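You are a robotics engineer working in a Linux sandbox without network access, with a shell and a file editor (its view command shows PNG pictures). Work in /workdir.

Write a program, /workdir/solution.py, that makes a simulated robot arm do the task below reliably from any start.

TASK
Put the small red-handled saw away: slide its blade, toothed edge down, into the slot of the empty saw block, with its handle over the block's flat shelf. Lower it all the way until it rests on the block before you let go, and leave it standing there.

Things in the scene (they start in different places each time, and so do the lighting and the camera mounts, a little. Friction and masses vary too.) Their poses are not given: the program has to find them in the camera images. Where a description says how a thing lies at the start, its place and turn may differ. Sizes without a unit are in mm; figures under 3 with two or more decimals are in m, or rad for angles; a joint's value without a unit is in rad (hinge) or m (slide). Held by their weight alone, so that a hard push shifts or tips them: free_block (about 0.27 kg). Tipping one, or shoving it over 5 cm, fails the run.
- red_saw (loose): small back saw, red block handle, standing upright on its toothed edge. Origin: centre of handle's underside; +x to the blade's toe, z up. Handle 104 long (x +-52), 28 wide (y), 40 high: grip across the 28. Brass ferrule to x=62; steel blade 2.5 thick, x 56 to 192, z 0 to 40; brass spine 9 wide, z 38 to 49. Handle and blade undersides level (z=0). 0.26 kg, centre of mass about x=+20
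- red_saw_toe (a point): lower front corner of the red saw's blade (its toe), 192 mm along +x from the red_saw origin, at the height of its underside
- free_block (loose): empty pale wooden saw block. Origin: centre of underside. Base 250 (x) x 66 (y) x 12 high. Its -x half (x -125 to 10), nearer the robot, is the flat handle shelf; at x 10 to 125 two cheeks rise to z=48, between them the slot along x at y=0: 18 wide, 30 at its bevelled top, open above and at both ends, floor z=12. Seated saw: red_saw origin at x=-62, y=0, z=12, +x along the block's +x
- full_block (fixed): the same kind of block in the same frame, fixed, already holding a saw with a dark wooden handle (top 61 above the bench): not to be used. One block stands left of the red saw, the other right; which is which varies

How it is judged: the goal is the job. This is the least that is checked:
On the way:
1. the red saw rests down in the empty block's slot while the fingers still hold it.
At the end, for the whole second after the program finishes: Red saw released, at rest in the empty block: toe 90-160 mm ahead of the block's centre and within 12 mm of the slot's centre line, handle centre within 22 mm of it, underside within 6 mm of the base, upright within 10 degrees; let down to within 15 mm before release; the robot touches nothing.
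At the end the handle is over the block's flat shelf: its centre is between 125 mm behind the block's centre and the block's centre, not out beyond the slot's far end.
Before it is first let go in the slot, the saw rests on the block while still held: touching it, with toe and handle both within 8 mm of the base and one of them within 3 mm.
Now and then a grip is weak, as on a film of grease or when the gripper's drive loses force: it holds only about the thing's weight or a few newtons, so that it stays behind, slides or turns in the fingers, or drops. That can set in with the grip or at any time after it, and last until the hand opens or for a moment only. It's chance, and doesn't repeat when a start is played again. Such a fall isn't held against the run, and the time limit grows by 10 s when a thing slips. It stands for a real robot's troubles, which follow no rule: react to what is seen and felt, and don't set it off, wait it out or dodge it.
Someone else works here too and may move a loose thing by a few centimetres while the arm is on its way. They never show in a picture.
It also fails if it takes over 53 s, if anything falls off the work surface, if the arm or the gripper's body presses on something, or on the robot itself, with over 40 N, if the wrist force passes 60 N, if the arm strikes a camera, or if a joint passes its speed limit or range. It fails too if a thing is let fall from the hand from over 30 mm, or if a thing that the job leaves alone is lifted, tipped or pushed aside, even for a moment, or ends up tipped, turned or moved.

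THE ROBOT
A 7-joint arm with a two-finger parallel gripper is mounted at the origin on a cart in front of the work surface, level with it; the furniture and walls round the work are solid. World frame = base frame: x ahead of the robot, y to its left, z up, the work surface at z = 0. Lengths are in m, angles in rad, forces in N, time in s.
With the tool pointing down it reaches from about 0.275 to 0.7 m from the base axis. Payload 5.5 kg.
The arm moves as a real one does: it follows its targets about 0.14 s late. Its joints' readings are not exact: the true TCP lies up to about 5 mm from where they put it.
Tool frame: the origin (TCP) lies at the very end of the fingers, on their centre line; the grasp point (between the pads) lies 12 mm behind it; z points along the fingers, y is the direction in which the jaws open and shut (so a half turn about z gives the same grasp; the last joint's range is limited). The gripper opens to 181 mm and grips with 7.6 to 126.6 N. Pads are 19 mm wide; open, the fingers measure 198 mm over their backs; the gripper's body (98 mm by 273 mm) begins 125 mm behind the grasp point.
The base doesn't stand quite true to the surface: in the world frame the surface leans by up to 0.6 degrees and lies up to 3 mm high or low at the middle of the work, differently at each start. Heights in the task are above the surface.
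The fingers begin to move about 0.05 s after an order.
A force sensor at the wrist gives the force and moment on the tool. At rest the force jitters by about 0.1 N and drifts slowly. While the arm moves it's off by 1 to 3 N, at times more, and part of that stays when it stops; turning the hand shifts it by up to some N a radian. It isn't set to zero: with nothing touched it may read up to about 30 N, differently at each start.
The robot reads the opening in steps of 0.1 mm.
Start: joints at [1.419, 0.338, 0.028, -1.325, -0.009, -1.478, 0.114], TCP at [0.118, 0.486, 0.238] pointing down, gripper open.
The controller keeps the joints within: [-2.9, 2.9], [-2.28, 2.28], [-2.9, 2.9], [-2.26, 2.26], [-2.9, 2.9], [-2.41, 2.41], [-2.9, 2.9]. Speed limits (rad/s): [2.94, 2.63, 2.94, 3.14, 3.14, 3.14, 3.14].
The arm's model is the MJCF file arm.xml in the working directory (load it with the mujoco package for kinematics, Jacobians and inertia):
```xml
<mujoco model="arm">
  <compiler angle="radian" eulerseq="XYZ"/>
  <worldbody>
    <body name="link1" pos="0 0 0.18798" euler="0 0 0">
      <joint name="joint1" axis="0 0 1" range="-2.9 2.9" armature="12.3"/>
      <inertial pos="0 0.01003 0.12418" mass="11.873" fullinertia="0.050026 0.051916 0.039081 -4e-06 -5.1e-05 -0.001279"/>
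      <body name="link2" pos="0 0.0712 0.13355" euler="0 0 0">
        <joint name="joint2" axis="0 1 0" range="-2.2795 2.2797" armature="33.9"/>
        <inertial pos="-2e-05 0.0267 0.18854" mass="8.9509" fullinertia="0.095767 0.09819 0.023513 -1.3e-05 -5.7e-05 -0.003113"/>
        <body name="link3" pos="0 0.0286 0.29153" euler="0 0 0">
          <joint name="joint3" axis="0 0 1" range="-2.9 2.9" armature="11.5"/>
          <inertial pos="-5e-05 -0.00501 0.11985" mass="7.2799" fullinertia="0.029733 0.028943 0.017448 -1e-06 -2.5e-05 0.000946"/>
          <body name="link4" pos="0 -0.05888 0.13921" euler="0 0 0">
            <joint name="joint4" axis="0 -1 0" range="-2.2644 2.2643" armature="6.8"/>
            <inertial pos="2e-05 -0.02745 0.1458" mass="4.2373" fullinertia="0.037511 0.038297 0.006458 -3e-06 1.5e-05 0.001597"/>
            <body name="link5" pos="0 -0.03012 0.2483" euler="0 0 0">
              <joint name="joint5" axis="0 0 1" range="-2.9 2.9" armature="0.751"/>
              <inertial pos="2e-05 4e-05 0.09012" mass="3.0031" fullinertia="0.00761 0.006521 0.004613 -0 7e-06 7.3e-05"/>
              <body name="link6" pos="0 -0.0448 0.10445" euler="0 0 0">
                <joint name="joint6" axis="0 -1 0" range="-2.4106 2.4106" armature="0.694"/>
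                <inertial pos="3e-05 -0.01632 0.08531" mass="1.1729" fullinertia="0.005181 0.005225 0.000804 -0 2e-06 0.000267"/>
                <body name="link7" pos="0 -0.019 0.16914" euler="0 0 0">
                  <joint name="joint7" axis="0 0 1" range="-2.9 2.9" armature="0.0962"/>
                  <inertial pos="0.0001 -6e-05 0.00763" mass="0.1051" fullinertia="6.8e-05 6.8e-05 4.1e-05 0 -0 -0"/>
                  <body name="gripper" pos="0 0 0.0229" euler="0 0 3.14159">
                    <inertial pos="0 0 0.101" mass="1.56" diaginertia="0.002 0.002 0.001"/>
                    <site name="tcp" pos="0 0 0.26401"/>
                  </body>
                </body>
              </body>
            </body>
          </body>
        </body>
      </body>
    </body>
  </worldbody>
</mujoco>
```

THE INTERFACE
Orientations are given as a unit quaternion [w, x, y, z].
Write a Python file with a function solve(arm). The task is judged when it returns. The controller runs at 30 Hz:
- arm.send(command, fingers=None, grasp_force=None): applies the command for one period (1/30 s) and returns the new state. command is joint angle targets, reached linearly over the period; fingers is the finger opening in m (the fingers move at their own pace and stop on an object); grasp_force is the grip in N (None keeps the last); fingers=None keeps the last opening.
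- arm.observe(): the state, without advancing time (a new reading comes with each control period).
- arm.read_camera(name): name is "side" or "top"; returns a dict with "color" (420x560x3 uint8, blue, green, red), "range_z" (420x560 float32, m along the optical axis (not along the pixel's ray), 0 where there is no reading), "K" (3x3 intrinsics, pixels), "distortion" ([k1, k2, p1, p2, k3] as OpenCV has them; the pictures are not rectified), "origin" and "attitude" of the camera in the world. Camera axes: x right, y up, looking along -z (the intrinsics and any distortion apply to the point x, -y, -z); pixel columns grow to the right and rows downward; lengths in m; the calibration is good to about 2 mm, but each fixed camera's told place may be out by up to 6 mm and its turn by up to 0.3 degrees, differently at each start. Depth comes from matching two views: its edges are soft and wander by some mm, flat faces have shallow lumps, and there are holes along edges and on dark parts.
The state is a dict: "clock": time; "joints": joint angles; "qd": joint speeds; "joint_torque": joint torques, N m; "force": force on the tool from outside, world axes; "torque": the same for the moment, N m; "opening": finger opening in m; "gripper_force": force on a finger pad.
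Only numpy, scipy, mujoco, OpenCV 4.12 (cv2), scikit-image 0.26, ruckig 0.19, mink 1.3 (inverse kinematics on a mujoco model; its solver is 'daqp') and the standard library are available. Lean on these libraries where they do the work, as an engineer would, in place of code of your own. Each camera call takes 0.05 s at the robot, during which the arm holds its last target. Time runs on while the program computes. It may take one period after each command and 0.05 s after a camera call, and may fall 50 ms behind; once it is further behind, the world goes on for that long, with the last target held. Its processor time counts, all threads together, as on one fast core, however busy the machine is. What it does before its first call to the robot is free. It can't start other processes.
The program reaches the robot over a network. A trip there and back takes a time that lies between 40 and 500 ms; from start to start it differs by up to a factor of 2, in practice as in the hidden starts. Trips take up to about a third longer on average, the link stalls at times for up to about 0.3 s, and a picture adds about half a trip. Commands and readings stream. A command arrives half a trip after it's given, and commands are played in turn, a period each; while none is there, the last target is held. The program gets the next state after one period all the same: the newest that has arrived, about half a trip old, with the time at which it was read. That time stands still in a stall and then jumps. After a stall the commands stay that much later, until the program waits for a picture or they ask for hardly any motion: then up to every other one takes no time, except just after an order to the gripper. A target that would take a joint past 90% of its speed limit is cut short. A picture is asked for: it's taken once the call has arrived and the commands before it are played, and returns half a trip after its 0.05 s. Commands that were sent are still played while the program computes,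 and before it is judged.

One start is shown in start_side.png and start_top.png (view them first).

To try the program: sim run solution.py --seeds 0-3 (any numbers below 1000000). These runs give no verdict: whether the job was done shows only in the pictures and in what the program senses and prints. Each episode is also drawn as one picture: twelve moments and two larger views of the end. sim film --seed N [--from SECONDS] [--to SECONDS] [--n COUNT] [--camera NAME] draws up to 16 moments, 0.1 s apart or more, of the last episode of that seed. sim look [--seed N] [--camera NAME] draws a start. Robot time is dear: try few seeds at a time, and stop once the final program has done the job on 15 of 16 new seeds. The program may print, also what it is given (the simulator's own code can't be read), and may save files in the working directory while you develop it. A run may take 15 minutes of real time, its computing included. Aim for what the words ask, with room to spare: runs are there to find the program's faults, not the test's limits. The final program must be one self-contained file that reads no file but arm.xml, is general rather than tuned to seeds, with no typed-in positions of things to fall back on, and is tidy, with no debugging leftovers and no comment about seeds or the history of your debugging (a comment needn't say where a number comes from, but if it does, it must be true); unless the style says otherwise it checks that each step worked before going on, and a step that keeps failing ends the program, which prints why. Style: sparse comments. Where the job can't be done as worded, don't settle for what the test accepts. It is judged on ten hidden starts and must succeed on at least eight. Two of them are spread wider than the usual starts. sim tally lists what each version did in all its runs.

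View /workdir/start_side.png

View /workdir/start_top.png

```bash
cd /workdir; ls -la; sim --help; sim run --help; nproc; python -V
```

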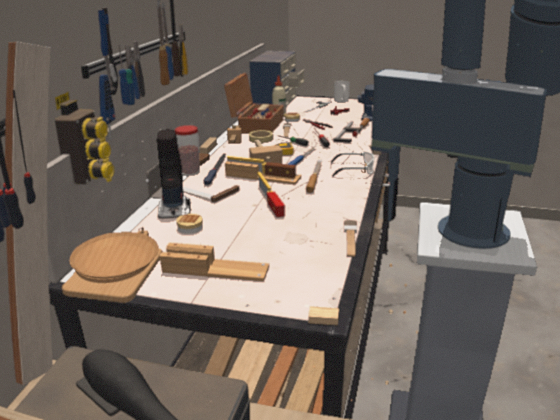

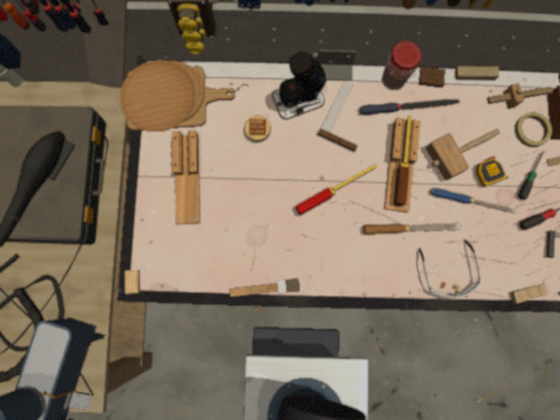

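```text
total 752
drwxr-xr-x  3 agent agent   4096 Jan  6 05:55 .
drwxr-xr-x 23 root  root    4096 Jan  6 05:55 ..
-rw-r--r--  1 agent agent   2426 Jan  1  1970 arm.xml
drwxr-xr-x  2 agent agent   4096 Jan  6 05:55 pics
-rw-r--r--  1 agent agent 379281 Jan  1  1970 start_side.png
-rw-r--r--  1 agent agent 368679 Jan  1  1970 start_top.png
usage: sim [-h] {run,look,film,tally} ...

positional arguments:
  {run,look,film,tally}

options:
  -h, --help            show this help message and exit
usage: sim run [-h] [--seeds SEEDS] [--film] program

positional arguments:
  program

options:
  -h, --help     show this help message and exit
  --seeds SEEDS
  --film
4
Python 3.13.15
```

```bash
cd /workdir; sim look --help; sim film --help; for s in 1 2 3 4 5 6; do sim look --seed $s --camera top; done; ls pics; sim tally
```

```text
usage: sim look [-h] [--seed SEED] [--camera CAMERA]

options:
  -h, --help       show this help message and exit
  --seed SEED
  --camera CAMERA
usage: sim film [-h] [--seed SEED] [--from START] [--to STOP] [--n N]
                [--camera CAMERA]

options:
  -h, --help       show this help message and exit
  --seed SEED
  --from START
  --to STOP
  --n N
  --camera CAMERA
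picture: /workdir/pics/look_1.png
picture: /workdir/pics/look_2.png
picture: /workdir/pics/look_3.png
picture: /workdir/pics/look_4.png
picture: /workdir/pics/look_5.png
picture: /workdir/pics/look_6.png
look_1.png
look_2.png
look_3.png
look_4.png
look_5.png
look_6.png
no runs yet
```

```bash
cd /workdir; python -c "
import cv2,numpy as np
I=[cv2.imread(f'pics/look_{i}.png') for i in range(1,7)]
print(I[0].shape)
cv2.imwrite('m.png',np.vstack([np.hstack(I[:3]),np.hstack(I[3:])]))"
```

View /workdir/m.png

```text
(420, 560, 3)
```

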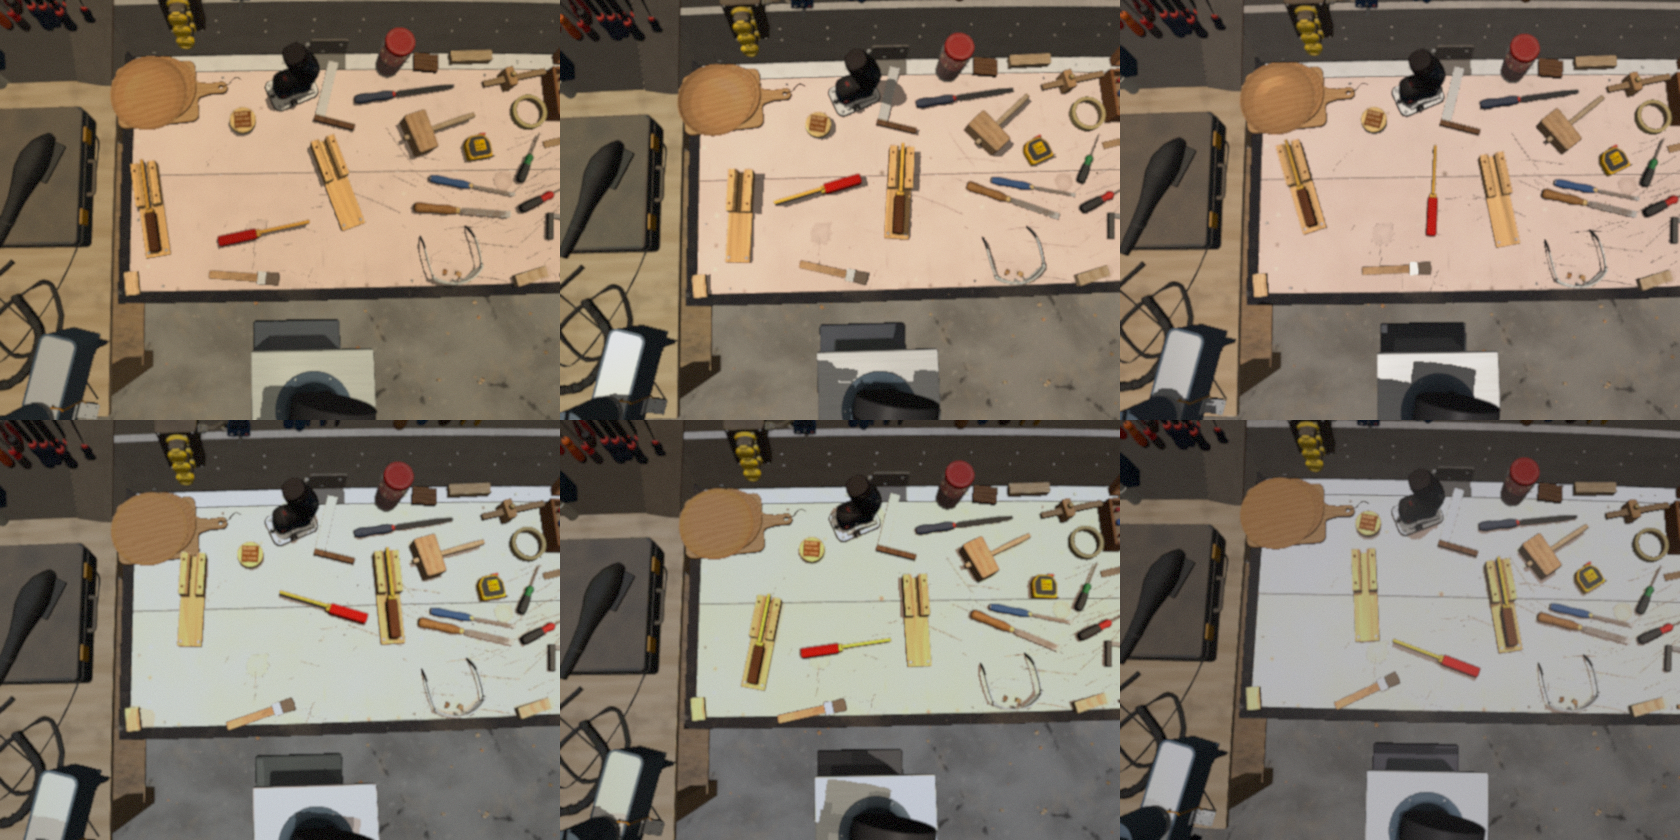

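```bash
cd /workdir; mkdir -p data; cat > cap.py <<'E'
import pickle,time,os,numpy as np
def solve(arm):
    s=arm.observe(); print(s)
    d={'state':s}
    for n in ['top','side']:
        d[n]=arm.read_camera(n); print(arm.observe()['clock'])
    d['top2']=arm.read_camera('top')
    for i in range(5):
        s=arm.send(s['joints']); print(s['clock'])
    k=len(os.listdir('data'))
    pickle.dump(d,open(f'data/c{k}.pkl','wb'))
    for n in ['top','side']:
        print({k:v for k,v in d[n].items() if k not in('color','range_z')})
E
sim run cap.py --seeds 1-6; ls data
```

```text
seed 1: ran (2.39 s)
  peaks (forces smoothed over 0.04 s; joint_speed as a share of its limit): {'wrist_N': 0.07, 'joint_speed': 0.0}
  printed:
    {'clock': 0.0, 'joints': array([ 1.41880593,  0.33867225,  0.02808818, -1.32554294, -0.00919929,
           -1.47850064,  0.11409831]), 'qd': array([-0.0007744 ,  0.00013618,  0.00107876,  0.00055891,  0.00096308,
            0.00093123,  0.00043042]), 'joint_torque': array([-5.06238467e-01, -7.08994872e+01, -3.54175627e+00,  2.58020687e+01,
           -2.45657648e+00,  4.93400341e-02,  1.50157359e-02]), 'force': array([ 0.70713986, -5.17871225, -2.26219307]), 'torque': array([-0.05405347,  0.0064778 , -0.0520092 ]), 'gripper_force': 0.0, 'opening': 0.180844}
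    0.2083
    0.475
    0.8
    0.8333
    0.8667
    0.9
    0.9333
    {'K': array([[498.81688126,   0.        , 273.59906441],
           [  0.        , 498.81688126, 202.8760081 ],
           [  0.        ,   0.        ,   1.        ]]), 'distortion': array([-0.07445146,  0.        ,  0.        ,  0.        ,  0.        ]), 'origin': array([0.33984718, 0.10919478, 1.32741668]), 'attitude': array([-0.69858819, -0.04943882,  0.05358363,  0.71179993])}
    {'K': array([[543.5118121 ,   0.        , 271.16965832],
           [  0.        , 543.5118121 , 210.23748864],
           [  0.        ,   0.        ,   1.        ]]), 'distortion': array([-0.20428815,  0.        ,  0.        ,  0.        ,  0.        ]), 'origin': array([0.19649505, 1.3571143 , 0.68332797]), 'attitude': array([-0.11187925, -0.06861214,  0.52215072,  0.8426945 ])}
seed 2: ran (2.46 s)
  peaks (forces smoothed over 0.04 s; joint_speed as a share of its limit): {'wrist_N': 0.03, 'joint_speed': 0.0}
  printed:
    {'clock': 0.0, 'joints': array([ 1.41880468,  0.33868154,  0.02808695, -1.32553797, -0.00920641,
           -1.47849455,  0.11410085]), 'qd': array([ 0.00044917,  0.00033573,  0.00063157, -0.0004547 ,  0.00031348,
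            0.00014038,  0.00030029]), 'joint_torque': array([ 1.26103566e-01, -7.19273152e+01, -3.41489837e+00,  3.45609803e+01,
           -1.74877854e+00, -7.14399743e-03, -2.63157045e-03]), 'force': array([-0.21624248, -1.8194539 , -7.56162589]), 'torque': array([ 0.05611698,  0.11219955, -0.03023447]), 'gripper_force': 0.0, 'opening': 0.180844}
    0.2083
    0.5083
    0.85
    0.8833
    0.9167
    0.95
    0.9833
    {'K': array([[498.81688126,   0.        , 273.59906441],
           [  0.        , 498.81688126, 202.8760081 ],
           [  0.        ,   0.        ,   1.        ]]), 'distortion': array([-0.07445146,  0.        ,  0.        ,  0.        ,  0.        ]), 'origin': array([0.31275261, 0.09154886, 1.35356817]), 'attitude': array([-0.69360524, -0.06633686,  0.05767962,  0.71497151])}
    {'K': array([[543.5118121 ,   0.        , 271.16965832],
           [  0.        , 543.5118121 , 210.23748864],
           [  0.        ,   0.        ,   1.        ]]), 'distortion': array([-0.20428815,  0.        ,  0.        ,  0.        ,  0.        ]), 'origin': array([0.19472594, 1.34697082, 0.68369986]), 'attitude': array([-0.11185625, -0.084872  ,  0.51968228,  0.84274269])}
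seed 3: ran (2.57 s)
  peaks (forces smoothed over 0.04 s; joint_speed as a share of its limit): {'wrist_N': 0.06, 'joint_speed': 0.0}
  printed:
    {'clock': 0.0, 'joints': array([ 1.41879609,  0.33867882,  0.02807654, -1.3255389 , -0.00919918,
           -1.47850093,  0.11410218]), 'qd': array([ 0.00015376,  0.00041547, -0.0001946 , -0.00064583,  0.00072192,
            0.00024781, -0.00029938]), 'joint_torque': array([ 5.76507917e-01, -7.16351534e+01, -3.14366627e+00,  3.45728464e+01,
           -2.33554259e+00,  2.31499895e-02,  1.86458351e-02]), 'force': array([2.52826555, 0.1186194 , 0.4876543 ]), 'torque': array([ 0.00238331, -0.03782623, -0.02434215]), 'gripper_force': 0.0, 'opening': 0.180844}
    0.2417
    0.575
    0.9333
    0.9667
    1.0
    1.0333
    1.0583
    {'K': array([[498.81688126,   0.        , 273.59906441],
           [  0.        , 498.81688126, 202.8760081 ],
           [  0.        ,   0.        ,   1.        ]]), 'distortion': array([-0.07445146,  0.        ,  0.        ,  0.        ,  0.        ]), 'origin': array([0.31701182, 0.09663907, 1.34489786]), 'attitude': array([-0.69993782, -0.06278051,  0.05807135,  0.70906514])}
    {'K': array([[543.5118121 ,   0.        , 271.16965832],
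           [  0.        , 543.5118121 , 210.23748864],
           [  0.        ,   0.        ,   1.        ]]), 'distortion': array([-0.20428815,  0.        ,  0.        ,  0.        ,  0.        ]), 'origin': array([0.16621188, 1.34729865, 0.67039891]), 'attitude': array([-0.1357463 , -0.07549874,  0.52238366,  0.83844391])}
seed 4: ran (2.53 s)
  peaks (forces smoothed over 0.04 s; joint_speed as a share of its limit): {'wrist_N': 0.04, 'joint_speed': 0.0}
  printed:
    {'clock': 0.0, 'joints': array([ 1.41880556,  0.33867189,  0.02808773, -1.32553699, -0.00919906,
           -1.47850366,  0.11409362]), 'qd': array([-0.0002543 , -0.00030103, -0.00022606, -0.00010845,  0.00017229,
            0.000537  ,  0.00010916]), 'joint_torque': array([-3.75384473e-01, -7.08462221e+01, -3.48838688e+00,  3.46651931e+01,
           -2.45685205e+00,  6.68628660e-02, -6.74549683e-03]), 'force': array([-6.43833583, -0.65564327, -1.88015906]), 'torque': array([ 0.01079453,  0.19652749, -0.05903597]), 'gripper_force': 0.0, 'opening': 0.180844}
    0.2333
    0.55
    0.9083
    0.9417
    0.975
    1.0
    1.025
    {'K': array([[498.81688126,   0.        , 273.59906441],
           [  0.        , 498.81688126, 202.8760081 ],
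           [  0.        ,   0.        ,   1.        ]]), 'distortion': array([-0.07445146,  0.        ,  0.        ,  0.        ,  0.        ]), 'origin': array([0.33883153, 0.10901119, 1.32659466]), 'attitude': array([-0.69302971, -0.05879352,  0.06453381,  0.71560361])}
    {'K': array([[543.5118121 ,   0.        , 271.16965832],
           [  0.        , 543.5118121 , 210.23748864],
           [  0.        ,   0.        ,   1.        ]]), 'distortion': array([-0.20428815,  0.        ,  0.        ,  0.        ,  0.        ]), 'origin': array([0.18388062, 1.35921753, 0.68468577]), 'attitude': array([-0.13624128, -0.06795611,  0.52866528,  0.83506485])}
seed 5: ran (2.69 s)
  peaks (forces smoothed over 0.04 s; joint_speed as a share of its limit): {'wrist_N': 0.04, 'joint_speed': 0.0}
  printed:
    {'clock': 0.0, 'joints': array([ 1.41880192,  0.3386784 ,  0.0280864 , -1.32554423, -0.00919993,
           -1.47850446,  0.11409236]), 'qd': array([-0.00036961, -0.00060715,  0.00053797, -0.00023518,  0.00035207,
           -0.00080424, -0.00031663]), 'joint_torque': array([ 4.53160193e-02, -7.20820116e+01, -3.46858800e+00,  3.45235508e+01,
           -2.42519460e+00, -1.90929742e-02,  2.21523871e-02]), 'force': array([ 1.08887137, -6.11861428, -1.23588068]), 'torque': array([-0.36108273, -0.11138543,  0.25034689]), 'gripper_force': 0.0, 'opening': 0.180844}
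    0.2583
    0.625
    1.05
    1.075
    1.1083
    1.15
    1.175
    {'K': array([[498.81688126,   0.        , 273.59906441],
           [  0.        , 498.81688126, 202.8760081 ],
           [  0.        ,   0.        ,   1.        ]]), 'distortion': array([-0.07445146,  0.        ,  0.        ,  0.        ,  0.        ]), 'origin': array([0.3057247 , 0.09524273, 1.35153232]), 'attitude': array([-0.6968528 , -0.06768226,  0.06339219,  0.71119386])}
    {'K': array([[543.5118121 ,   0.        , 271.16965832],
           [  0.        , 543.5118121 , 210.23748864],
           [  0.        ,   0.        ,   1.        ]]), 'distortion': array([-0.20428815,  0.        ,  0.        ,  0.        ,  0.        ]), 'origin': array([0.20192279, 1.34077371, 0.67693033]), 'attitude': array([-0.10600562, -0.07786451,  0.51699481,  0.84582285])}
seed 6: ran (2.64 s)
  peaks (forces smoothed over 0.04 s; joint_speed as a share of its limit): {'wrist_N': 0.04, 'joint_speed': 0.0}
  printed:
    {'clock': 0.0, 'joints': array([ 1.41880087,  0.33867177,  0.0280885 , -1.32554125, -0.0092051 ,
           -1.4784973 ,  0.11409922]), 'qd': array([-2.77898175e-05, -2.93654240e-04, -1.39821297e-04,  5.79449654e-05,
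           -1.89692708e-04,  2.19439939e-04,  1.25473552e-05]), 'joint_torque': array([-4.03965099e-01, -7.12505742e+01, -3.55017262e+00,  2.57666380e+01,
           -1.81221731e+00,  3.95847017e-02,  3.47549042e-03]), 'force': array([-2.62464487,  7.05091815,  0.76318186]), 'torque': array([0.19190592, 0.06276885, 0.08193002]), 'gripper_force': 0.0, 'opening': 0.180844}
    0.25
    0.6083
    1.0
    1.0333
    1.0667
    1.1
    1.1333
    {'K': array([[498.81688126,   0.        , 273.59906441],
           [  0.        , 498.81688126, 202.8760081 ],
           [  0.        ,   0.        ,   1.        ]]), 'distortion': array([-0.07445146,  0.        ,  0.        ,  0.        ,  0.        ]), 'origin': array([0.32291401, 0.08577861, 1.35730618]), 'attitude': array([ 0.71293977,  0.05931119, -0.05598794, -0.69646567])}
    {'K': array([[543.5118121 ,   0.        , 271.16965832],
           [  0.        , 543.5118121 , 210.23748864],
           [  0.        ,   0.        ,   1.        ]]), 'distortion': array([-0.20428815,  0.        ,  0.        ,  0.        ,  0.        ]), 'origin': array([0.18100302, 1.34549437, 0.68943066]), 'attitude': array([-0.12549104, -0.07363388,  0.51682293,  0.84363743])}
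seed 1 drawn, picture: /workdir/pics/film_6_1.png
seed 2 drawn, picture: /workdir/pics/film_6_2.png
seed 3 drawn, picture: /workdir/pics/film_6_3.png
seed 4 drawn, picture: /workdir/pics/film_6_4.png
seed 5 drawn, picture: /workdir/pics/film_6_5.png
seed 6 drawn, picture: /workdir/pics/film_6_6.png
6 run
c0.pkl
c1.pkl
c2.pkl
c3.pkl
c4.pkl
c5.pkl
```

```bash
cd /workdir; cat > v.py <<'E'
import pickle,cv2,numpy as np
from scipy.spatial.transform import Rotation as Ro
def cloud(c):
    h,w=c['range_z'].shape
    uv=np.stack(np.meshgrid(np.arange(w),np.arange(h)),-1).reshape(-1,1,2).astype(np.float64)
    n=cv2.undistortPoints(uv,c['K'],c['distortion']).reshape(h,w,2)
    R=Ro.from_quat(c['attitude'],scalar_first=True).as_matrix()
    d=np.dstack([n[...,0],-n[...,1],-np.ones((h,w))])@R.T
    return c['origin']+d*c['range_z'][...,None]
if __name__=='__main__':
  rows=[]
  for k in (0,5):
    d=pickle.load(open(f'data/c{k}.pkl','rb'))
    for n,sl in (('top',np.s_[110:290,110:410]),('side',np.s_[130:310,100:400])):
        c=d[n];P=cloud(c)
        z=cv2.applyColorMap(np.clip((P[...,2]+.015)/.085*255,0,255).astype(np.uint8),cv2.COLORMAP_TURBO);z[c['range_z']==0]=0
        rows.append(cv2.resize(np.hstack([c['color'][sl],z[sl]]),None,fx=3,fy=3,interpolation=cv2.INTER_NEAREST))
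    a,b=d['top']['range_z'],d['top2']['range_z'];print(np.std((a-b)[200:250,180:210]),np.std(d['top']['color'][200:250,180:210].astype(float)-d['top2']['color'][200:250,180:210]))
  cv2.imwrite('m.png',np.vstack(rows[:2]));cv2.imwrite('m2.png',np.vstack(rows[2:]))
E
python v.py
```

View /workdir/m.png

View /workdir/m2.png

View /workdir/pics/film_6_1.png

```text
0.11656053 2.2088684439027
0.14472696 2.2652803603773
```

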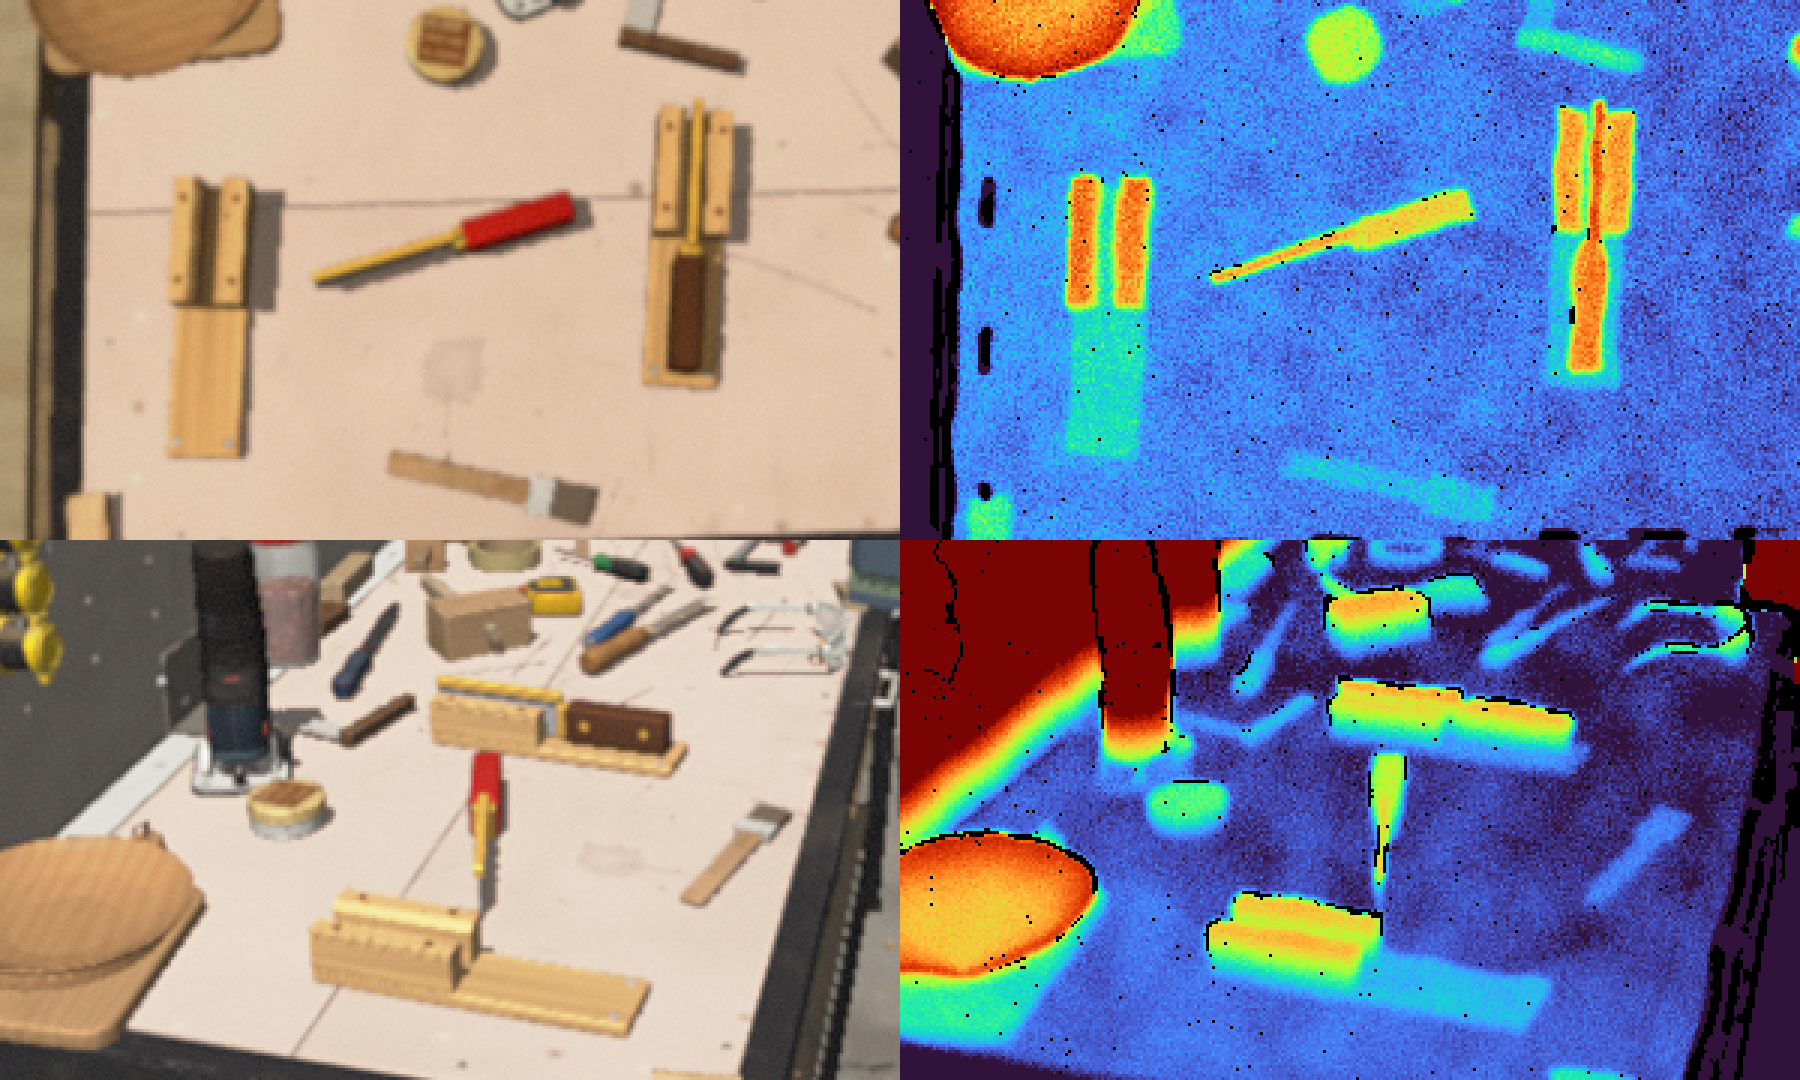

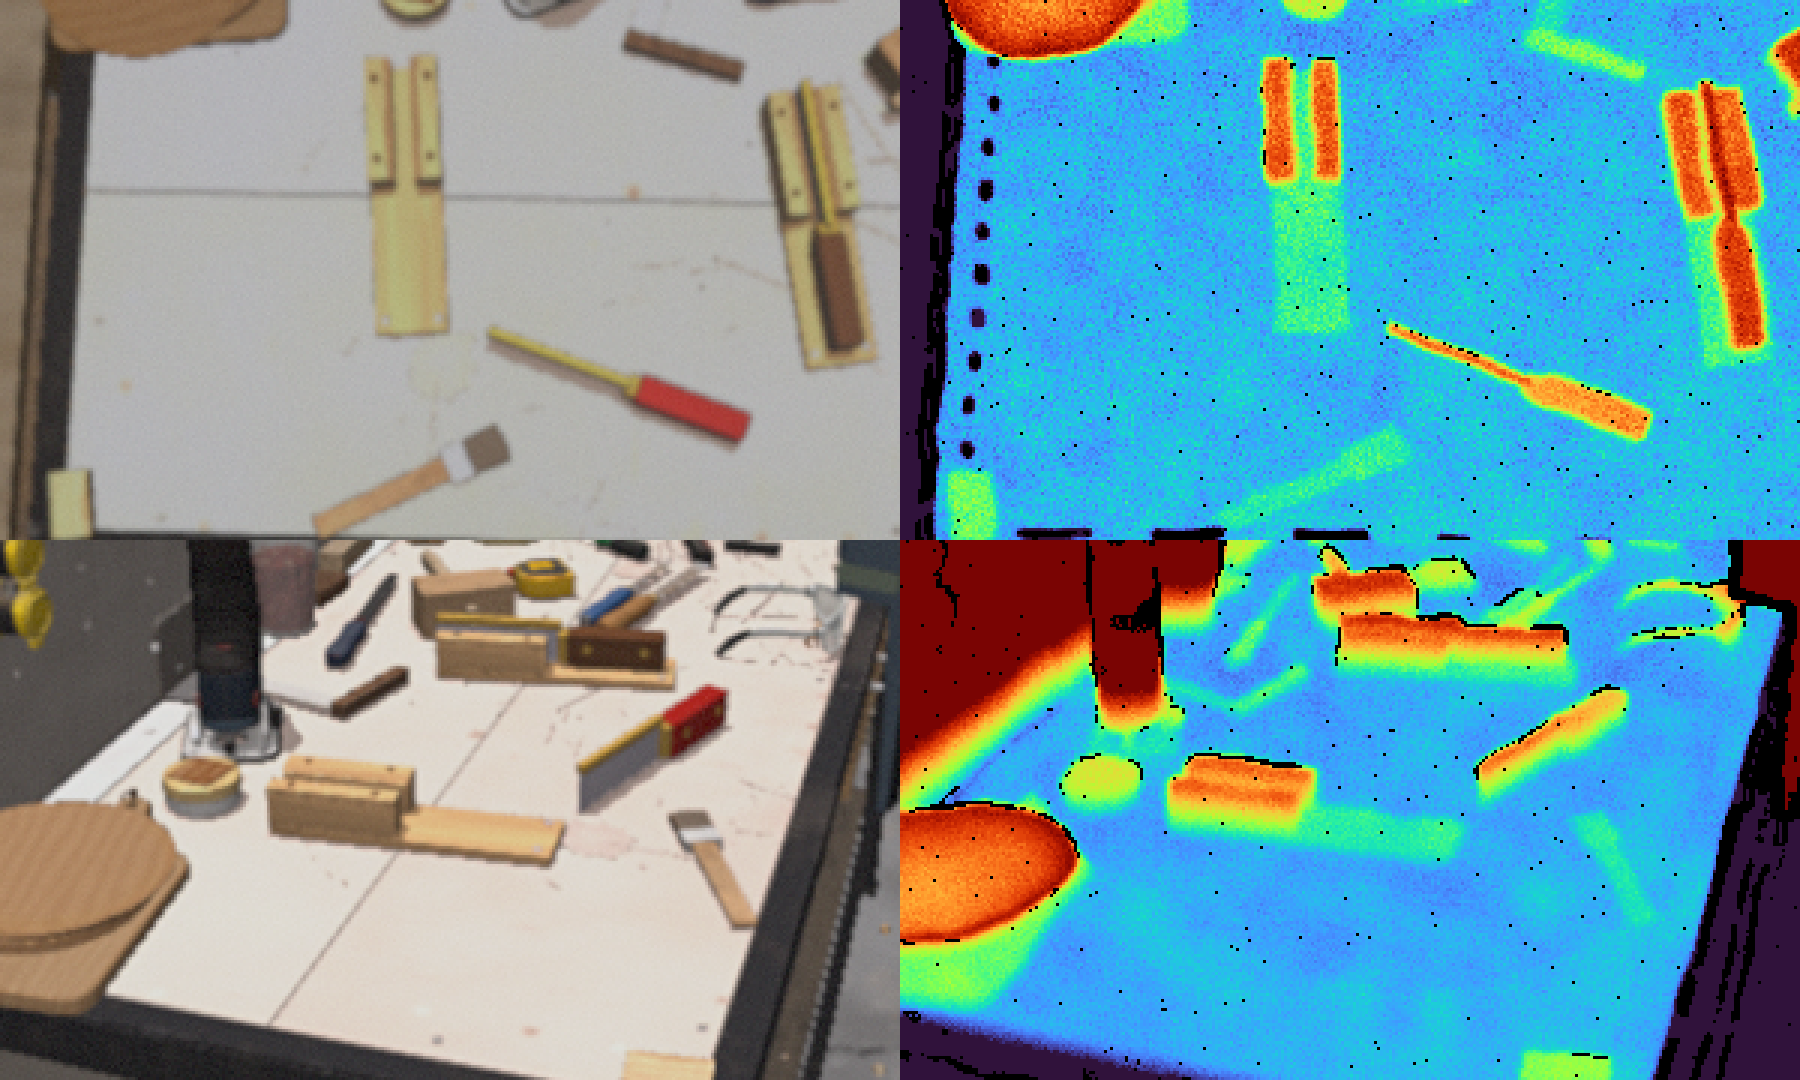

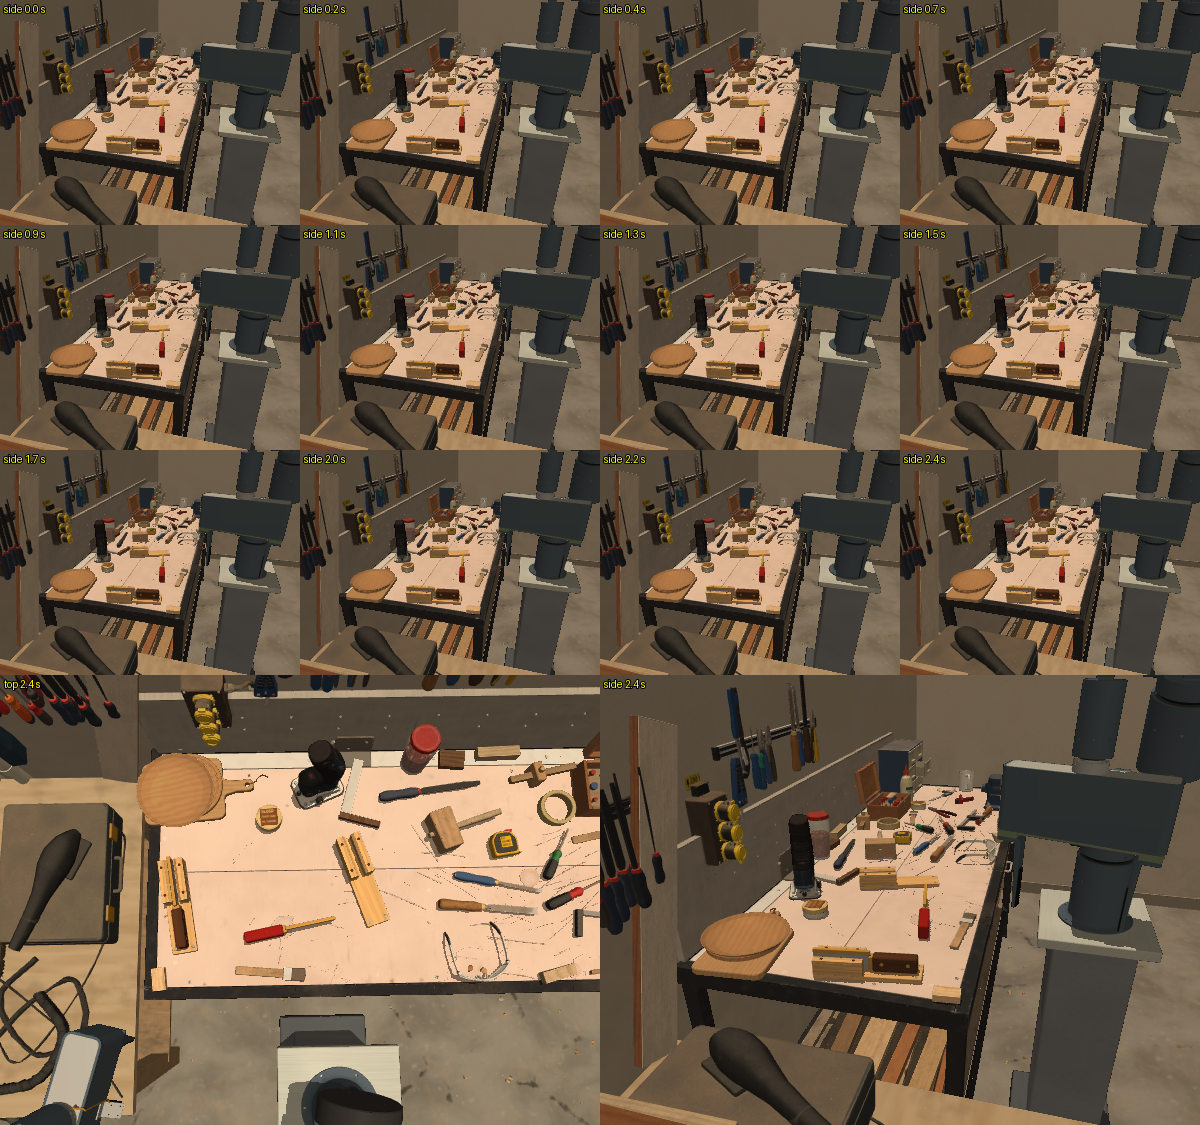

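```bash
cd /workdir; cat > a.py <<'E'
import pickle,cv2,numpy as np,mujoco
from v import cloud
m=mujoco.MjModel.from_xml_path('arm.xml');D=mujoco.MjData(m)
D.qpos[:]=[1.419, 0.338, 0.028, -1.325, -0.009, -1.478, 0.114];mujoco.mj_kinematics(m,D);print(D.site_xpos,D.site_xmat.reshape(3,3).round(3))
for k in range(6):
    d=pickle.load(open(f'data/c{k}.pkl','rb'))
    for n in('top','side'):
        P=cloud(d[n]);P=P[(abs(P[...,2])<.025)&(abs(P[...,0]-.52)<.2)&(abs(P[...,1]-.1)<.4)]
        A=np.c_[P[:,:2]-[.52,.1],np.ones(len(P))];k_=np.ones(len(P),bool)
        for t in(.01,.006,.004,.004,.004):
            c=np.linalg.lstsq(A[k_],P[k_,2],rcond=None)[0];r=P[:,2]-A@c;k_=abs(r)<t
        print(k,n,np.degrees(c[:2]).round(2),(c[2]*1e3).round(1),(r[k_].std()*1e3).round(2))
    c=d['top'];hsv=cv2.cvtColor(c['color'],cv2.COLOR_BGR2HSV)
d=pickle.load(open(f'data/c0.pkl','rb'))
P=cloud(d['side']);z=cv2.applyColorMap(np.clip((d['side']['range_z']-.5)/1.5*255,0,255).astype(np.uint8),cv2.COLORMAP_TURBO)
cv2.imwrite('m.png',cv2.resize(np.hstack([cv2.convertScaleAbs(d['side']['color'],alpha=2)[:,300:],z[:,300:]]),None,fx=2.5,fy=2.5))
E
python a.py
```

View /workdir/m.png

```text
[[0.1180708  0.48610717 0.23856768]] [[ 0.236  0.972 -0.   ]
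 [ 0.972 -0.236  0.001]
 [ 0.001 -0.    -1.   ]]
0 top [0.09 0.52] -2.0 2.07
0 side [0.33 0.77] -9.7 1.82
1 top [-0.61  0.16] -2.1 2.04
1 side [-0.64 -0.07] -1.1 1.79
2 top [-0.45 -0.1 ] -1.7 2.04
2 side [-0.36  0.1 ] -4.5 1.86
3 top [ 0.43 -0.07] -3.7 2.06
3 side [ 0.48 -0.02] 3.7 1.78
4 top [-0.21  0.5 ] -8.9 2.06
4 side [-0.01  0.72] -2.0 1.77
5 top [-0.33 -0.05] 5.6 2.07
5 side [-0.22  0.15] 4.5 1.8
```

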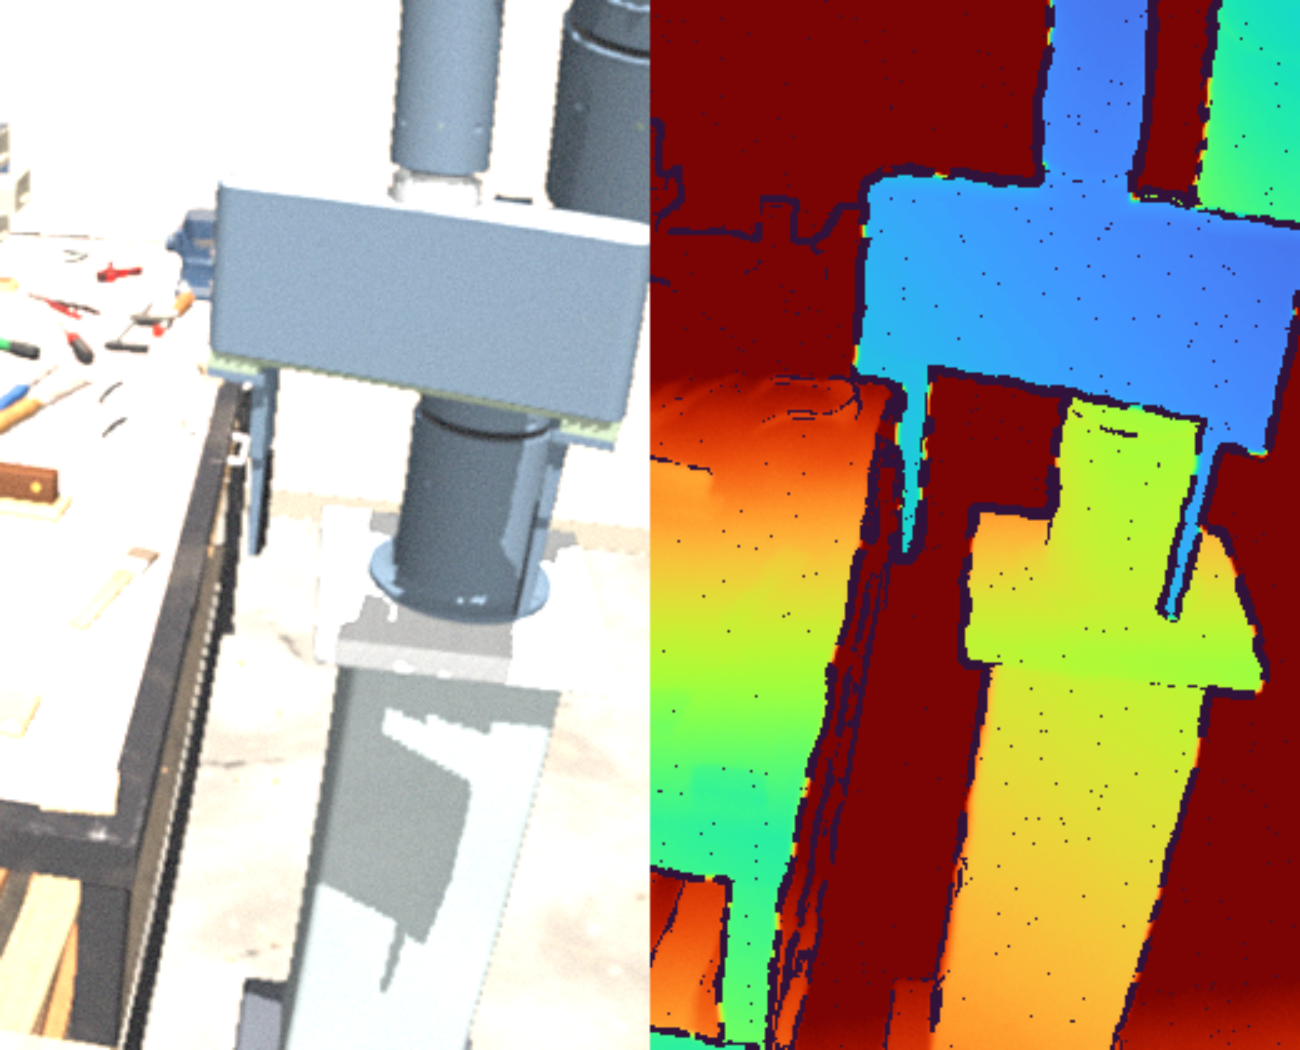

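```bash
cd /workdir; cat > per.py <<'E'
import cv2
import mujoco
import numpy as np
from scipy.optimize import least_squares
from scipy.spatial.transform import Rotation

cv2.setNumThreads(1)

def boxes(*rows):
    b = np.array(rows, float).reshape(-1, 3, 2) / 1000
    return b.mean(2), (b[..., 1] - b[..., 0]) / 2

SAW = boxes((-52, 52, -14, 14, 0, 40), (52, 62, -10, 10, 0, 40),
            (56, 192, -1.25, 1.25, 0, 40), (56, 192, -4.5, 4.5, 38, 49))
BLOCK = boxes((-125, 125, -33, 33, 0, 12), (10, 125, 9, 33, 0, 41), (10, 125, -33, -9, 0, 41),
              (10, 125, 13, 33, 0, 48), (10, 125, -33, -13, 0, 48))

def pose(p=(0, 0, 0), yaw=0.0, pitch=0.0, roll=0.0):
    T = np.eye(4)
    T[:3, :3] = Rotation.from_euler("ZYX", [yaw, pitch, roll]).as_matrix()
    T[:3, 3] = p
    return T

def apply(T, p):
    return np.asarray(p) @ T[:3, :3].T + T[:3, 3]

def local(T, p):
    return (np.asarray(p) - T[:3, 3]) @ T[:3, :3]

def heading(T):
    return np.arctan2(T[1, 0], T[0, 0])

def distance(shape, p):
    d = np.abs(p[:, None] - shape[0]) - shape[1]
    return (np.linalg.norm(np.maximum(d, 0), axis=2) + np.minimum(d.max(2), 0)).min(1)

class Camera:
    def __init__(self, shot):
        h, w = shot["range_z"].shape
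        uv = np.mgrid[:h, :w][::-1].reshape(2, -1).T.astype(np.float32)
        n = cv2.undistortPoints(uv[:, None], shot["K"], shot["distortion"])[:, 0]
        R = Rotation.from_quat(shot["attitude"], scalar_first=True).as_matrix()
        self.rays = np.c_[n[:, 0], -n[:, 1], -np.ones(len(n))] @ R.T
        self.origin = np.array(shot["origin"])
        p = self.origin + self.rays * shot["range_z"].reshape(-1, 1)
        p = p[(abs(p[:, 2]) < 0.025) & (np.hypot(p[:, 0], p[:, 1]) < 0.75) & (p[:, 0] > 0.3)][::3]
        mid = np.r_[np.median(p[:, :2], axis=0), 0]
        A = np.c_[p[:, :2] - mid[:2], np.ones(len(p))]
        keep = abs(p[:, 2] - np.median(p[:, 2])) < 0.01
        for tol in (0.006, 0.004, 0.004, 0.004):
            c = np.linalg.lstsq(A[keep], p[keep, 2], rcond=None)[0]
            keep = abs(A @ c - p[:, 2]) < tol
        self.plane=c; self.mid=mid
        level = Rotation.from_rotvec([-c[1], c[0], 0]).as_matrix()
        self.rays = self.rays @ level.T
        self.origin = level @ (self.origin - mid - [0, 0, c[2]]) + mid

    def cloud(self, shot):
        z = shot["range_z"].reshape(-1, 1)
        p = self.origin + self.rays * z
        keep = (z[:, 0] > 0) & (p[:, 2] > -0.02) & (p[:, 0] > 0.15) & (p[:, 0] < 0.95) & (abs(p[:, 1]) < 0.75)
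        return p[keep], shot["color"].reshape(-1, 3)[keep].astype(float)

def fit(shape, T, pts, free, scale=0.003):
    def moved(x):
        v = np.zeros(6); v[free] = x
        return T @ pose(v[:3], *(v[3:] * 10))
    def res(x):
        return np.minimum(distance(shape, local(moved(x), pts)), np.abs(pts[:, 2])+0.002)
    r = least_squares(res, np.zeros(len(free)), loss="cauchy", f_scale=scale, x_scale=0.003, diff_step=None, max_nfev=20, ftol=1e-4)
    return moved(r.x), r.fun

CELL=0.004; X0,Y0=0.15,-0.75
def height_map(p):
    H=np.full((200,375),-1.0,np.float32)
    ij=((p[:,:2]-[X0,Y0])/CELL).astype(int)
    np.maximum.at(H,(ij[:,0],ij[:,1]),p[:,2])
    return H

def find_block(p):
    H=height_map(p)
    known=H>-1
    layers=[(known&(abs(H-z)<t)).astype(np.float32) for z,t in((0.001,.006),(.013,.006),(.049,.010))]
    g=np.mgrid[-36:37,-36:37].transpose(1,2,0)*CELL
    best=(-1,None)
    for yaw in np.radians(np.arange(-75,76,5)):
        x=g[...,0]*np.cos(yaw)+g[...,1]*np.sin(yaw); y=abs(-g[...,0]*np.sin(yaw)+g[...,1]*np.cos(yaw))
        masks=[(abs(x)<.125)&(y>.039)&(y<.05), (x>-.12)&(x<0)&(y<.029)|(x>0)&(x<.12)&(y<.004), (x>.012)&(x<.123)&(y>.013)&(y<.032)]
        s=sum(w*cv2.filter2D(l,-1,(m/m.sum()).astype(np.float32),borderType=cv2.BORDER_CONSTANT) for l,m,w in zip(layers,masks,(.2,.4,.4)))
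        i,j=np.unravel_index(s.argmax(),s.shape)
        if s[i,j]>best[0]: best=(s[i,j],pose((X0+(i+.5)*CELL,Y0+(j+.5)*CELL,0),yaw))
    return best

def is_red(c):
    return (c[:,2]>2.0*c[:,1])&(c[:,2]>2.0*c[:,0])&(c[:,2]>60)

def find_saw(p,c):
    red=p[is_red(c)&(p[:,2]<.08)]
    m=(height_map(red)>-1).astype(np.uint8)
    n,lab,st,cen=cv2.connectedComponentsWithStats(cv2.dilate(m,np.ones((3,3))))
    best=(-1,None)
    ij=((red[:,:2]-[X0,Y0])/CELL).astype(int); l=lab[ij[:,0],ij[:,1]]
    for k in range(1,n):
        r=red[l==k]
        if len(r)<40: continue
        mid=r.mean(0); ax=np.linalg.svd(r[:,:2]-mid[:2],full_matrices=False)[2][0]
        near=p[(np.linalg.norm(p-mid,axis=1)<.22)&(p[:,2]>.03)]
        for s in(1,-1):
            T=pose((mid[0],mid[1],0),np.arctan2(s*ax[1],s*ax[0]))
            sc=(abs(distance(SAW,local(T,near)))<.005).sum()
            if sc>best[0]: best=(sc,T)
    return best

def refine(shape,T,p,free):
    for m in (0.02,0.012):
        q=p[np.linalg.norm(p-T[:3,3],axis=1)<.24]
        q=q[(distance(shape,local(T,q))<m)&(q[:,2]>.006)]
        T,r=fit(shape,T,q,free)
    return T,r
E
cat > t.py <<'E'
import pickle,time
from per import *
def s(T): return np.r_[T[:3,3]*1e3,Rotation.from_matrix(T[:3,:3]).as_euler('ZYX',degrees=True)].round(1)
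np.set_printoptions(suppress=True,linewidth=200)
for k in range(6):
    d=pickle.load(open(f'data/c{k}.pkl','rb'));t=time.time()
    C={n:Camera(d[n]) for n in('top','side')};t1=time.time()
    P={n:C[n[:3] if n=='top2' else n].cloud(d[n]) for n in('top','top2','side')};t2=time.time()
    sb,B=find_block(P['top'][0]);t3=time.time();ss,S=find_saw(*P['top']);t4=time.time()
    print(k,sb,ss,t1-t,t2-t1,t3-t2,t4-t3)
    for nm,sh,T in(('blk',BLOCK,B),('saw',SAW,S)):
      for n in P:
        t=time.time();T2,r=refine(sh,T,P[n][0],[0,1,3]);T3,r3=refine(sh,T,P[n][0],[0,1,2,3,4,5]);print('  ',nm,n.ljust(5),s(T2),len(r),np.median(abs(r*1e3)).round(1),s(T3),round(time.time()-t,2))
E
OMP_NUM_THREADS=1 python t.py
```

```text
0 0.9290048 472 0.08601212501525879 0.0258486270904541 0.41305994987487793 0.011156558990478516
   blk top   [522.8 364.5   0.   -2.9   0.    0. ] 2507 1.8 [523.1 364.4   0.6  -3.   -0.3  -0.3] 0.17
   blk top2  [523.1 364.3   0.   -3.    0.    0. ] 2496 1.7 [523.4 364.    0.4  -3.2  -0.   -0.9] 0.14
   blk side  [525.2 364.4   0.   -3.5   0.    0. ] 2649 1.4 [525.1 364.6   0.4  -3.4   0.5   0.8] 0.19
   saw top   [605.9  81.9   0.  106.2   0.    0. ] 861 1.8 [604.1  81.1  -0.1 106.4   1.4   5.4] 0.15
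   saw top2  [604.8  82.8   0.  106.3   0.    0. ] 857 1.5 [602.9  81.5   0.1 106.4   0.7   5.5] 0.15
   saw side  [604.7  78.9   0.  104.3   0.    0. ] 371 1.6 [606.5  80.3  -0.6 105.4  -1.7  -6. ] 0.08
1 0.9328983 507 0.08095598220825195 0.023526430130004883 0.43718814849853516 0.012570858001708984
   blk top   [586.2 -71.    0.   19.5   0.    0. ] 2481 1.7 [586.5 -71.1   0.4  19.5   0.1  -0.2] 0.19
   blk top2  [586.8 -71.5   0.   18.4   0.    0. ] 2456 1.7 [587.  -71.4   0.3  18.3  -0.2   0. ] 0.15
   blk side  [581.9 -67.2   0.   23.7   0.    0. ] 1194 2.8 [581.  -66.3  -0.5  23.9   0.3   2.8] 0.11
   saw top   [443.7 197.3   0.  -78.7   0.    0. ] 877 2.1 [439.8 197.7  -0.5 -79.7  -0.5  -8.9] 0.14
   saw top2  [444.4 196.7   0.  -80.4   0.    0. ] 863 2.0 [440.7 196.9   0.1 -80.1   1.4  -8.5] 0.09
   saw side  [443.1 187.    0.  -80.2   0.    0. ] 480 1.4 [442.2 186.8  -0.1 -80.3  -0.1  -2.2] 0.05
2 0.91824937 529 0.07082271575927734 0.023313283920288086 0.42121291160583496 0.010336875915527344
   blk top   [644.  314.7   0.   -3.6   0.    0. ] 2530 1.9 [643.9 314.5  -0.3  -3.8  -0.3  -0.8] 0.16
   blk top2  [642.5 315.    0.   -3.3   0.    0. ] 2501 1.9 [642.7 315.2  -0.1  -3.3  -0.5   0.4] 0.17
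   blk side  [647.5 312.2   0.   -3.6   0.    0. ] 2174 1.5 [647.3 312.7  -1.4  -3.5   0.3   1.1] 0.13
   saw top   [ 589.6 -102.8    0.    71.5    0.     0. ] 935 1.7 [ 587.4 -102.4   -1.2   71.1   -2.7    5.3] 0.11
   saw top2  [ 590.6 -101.9    0.    71.7    0.     0. ] 927 1.7 [ 587.8 -100.2   -1.7   71.6   -2.9    7. ] 0.12
   saw side  [ 596.8 -108.7    0.    72.7    0.     0. ] 694 1.2 [ 595.3 -108.7   -2.7   72.7    1.2    3.5] 0.06
3 0.9020525 531 0.062155723571777344 0.021998882293701172 0.4081549644470215 0.00902247428894043
   blk top   [ 553.4 -182.8    0.     9.1    0.     0. ] 2498 2.0 [ 553.8 -182.3    1.2    9.4    0.4    1.6] 0.16
   blk top2  [ 553.  -182.8    0.     9.6    0.     0. ] 2488 1.9 [ 553.5 -182.7    1.1    9.7    0.3    0.5] 0.15
   blk side  [ 549.6 -174.9    0.    10.     0.     0. ] 1095 2.5 [ 550.5 -174.4    2.2   10.    -2.6    0.9] 0.09
   saw top   [509.8   3.7   0.   -3.1   0.    0. ] 890 2.0 [509.7   7.2   1.8  -3.2   0.9  10.8] 0.1
   saw top2  [508.5   2.4   0.   -4.6   0.    0. ] 864 2.1 [508.6   6.7   0.7  -2.9   0.1  11.1] 0.08
   saw side  [508.5  10.6   0.   -4.1   0.    0. ] 1059 1.6 [508.7   9.6  -0.9  -4.   -1.8  -2.6] 0.09
4 0.92772305 503 0.06553173065185547 0.022014141082763672 0.42103147506713867 0.010348320007324219
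   blk top   [ 563.2 -126.6    0.     1.9    0.     0. ] 2423 1.7 [ 563.3 -126.5    0.8    2.    -0.1    0.5] 0.15
   blk top2  [ 563.  -126.5    0.     1.4    0.     0. ] 2489 1.8 [ 563.1 -126.4    0.6    1.5    0.2    0.1] 0.15
   blk side  [ 561.5 -121.7    0.     0.4    0.     0. ] 1188 2.1 [ 561.5 -121.8   -0.5   -0.    -0.4   -0.9] 0.07
   saw top   [482.9 139.    0.  -83.1   0.    0. ] 886 2.1 [480.  138.8   0.  -83.3   0.6  -7.7] 0.12
   saw top2  [482.  140.4   0.  -83.1   0.    0. ] 884 2.0 [479.  138.9  -0.3 -82.5  -2.3  -8.1] 0.13
   saw side  [482.9 140.8   0.  -84.3   0.    0. ] 467 1.7 [479.4 141.   -1.  -85.    1.4  -9.4] 0.05
5 0.92859995 501 0.06249213218688965 0.02162456512451172 0.40705299377441406 0.00870823860168457
   blk top   [619.6 174.8   0.    4.5   0.    0. ] 2304 1.9 [619.8 174.9   0.5   4.7  -0.4   0.8] 0.14
   blk top2  [618.5 174.4   0.    4.5   0.    0. ] 2275 1.8 [618.5 174.3  -0.1   4.6  -0.5   0.2] 0.15
   blk side  [617.5 180.8   0.    4.6   0.    0. ] 1858 1.6 [617.5 180.6  -0.6   4.3  -0.2  -0.9] 0.11
   saw top   [432.3 -84.6   0.   71.7   0.    0. ] 882 1.8 [429.7 -84.9  -0.2  71.6   1.8   6.2] 0.09
   saw top2  [432.2 -85.5   0.   70.8   0.    0. ] 864 2.1 [430.  -84.9  -0.8  71.5   0.7   5.5] 0.11
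   saw side  [425.  -76.1   0.   71.1   0.    0. ] 734 1.4 [423.4 -75.9  -3.4  70.9  -0.6   3.2] 0.06
```

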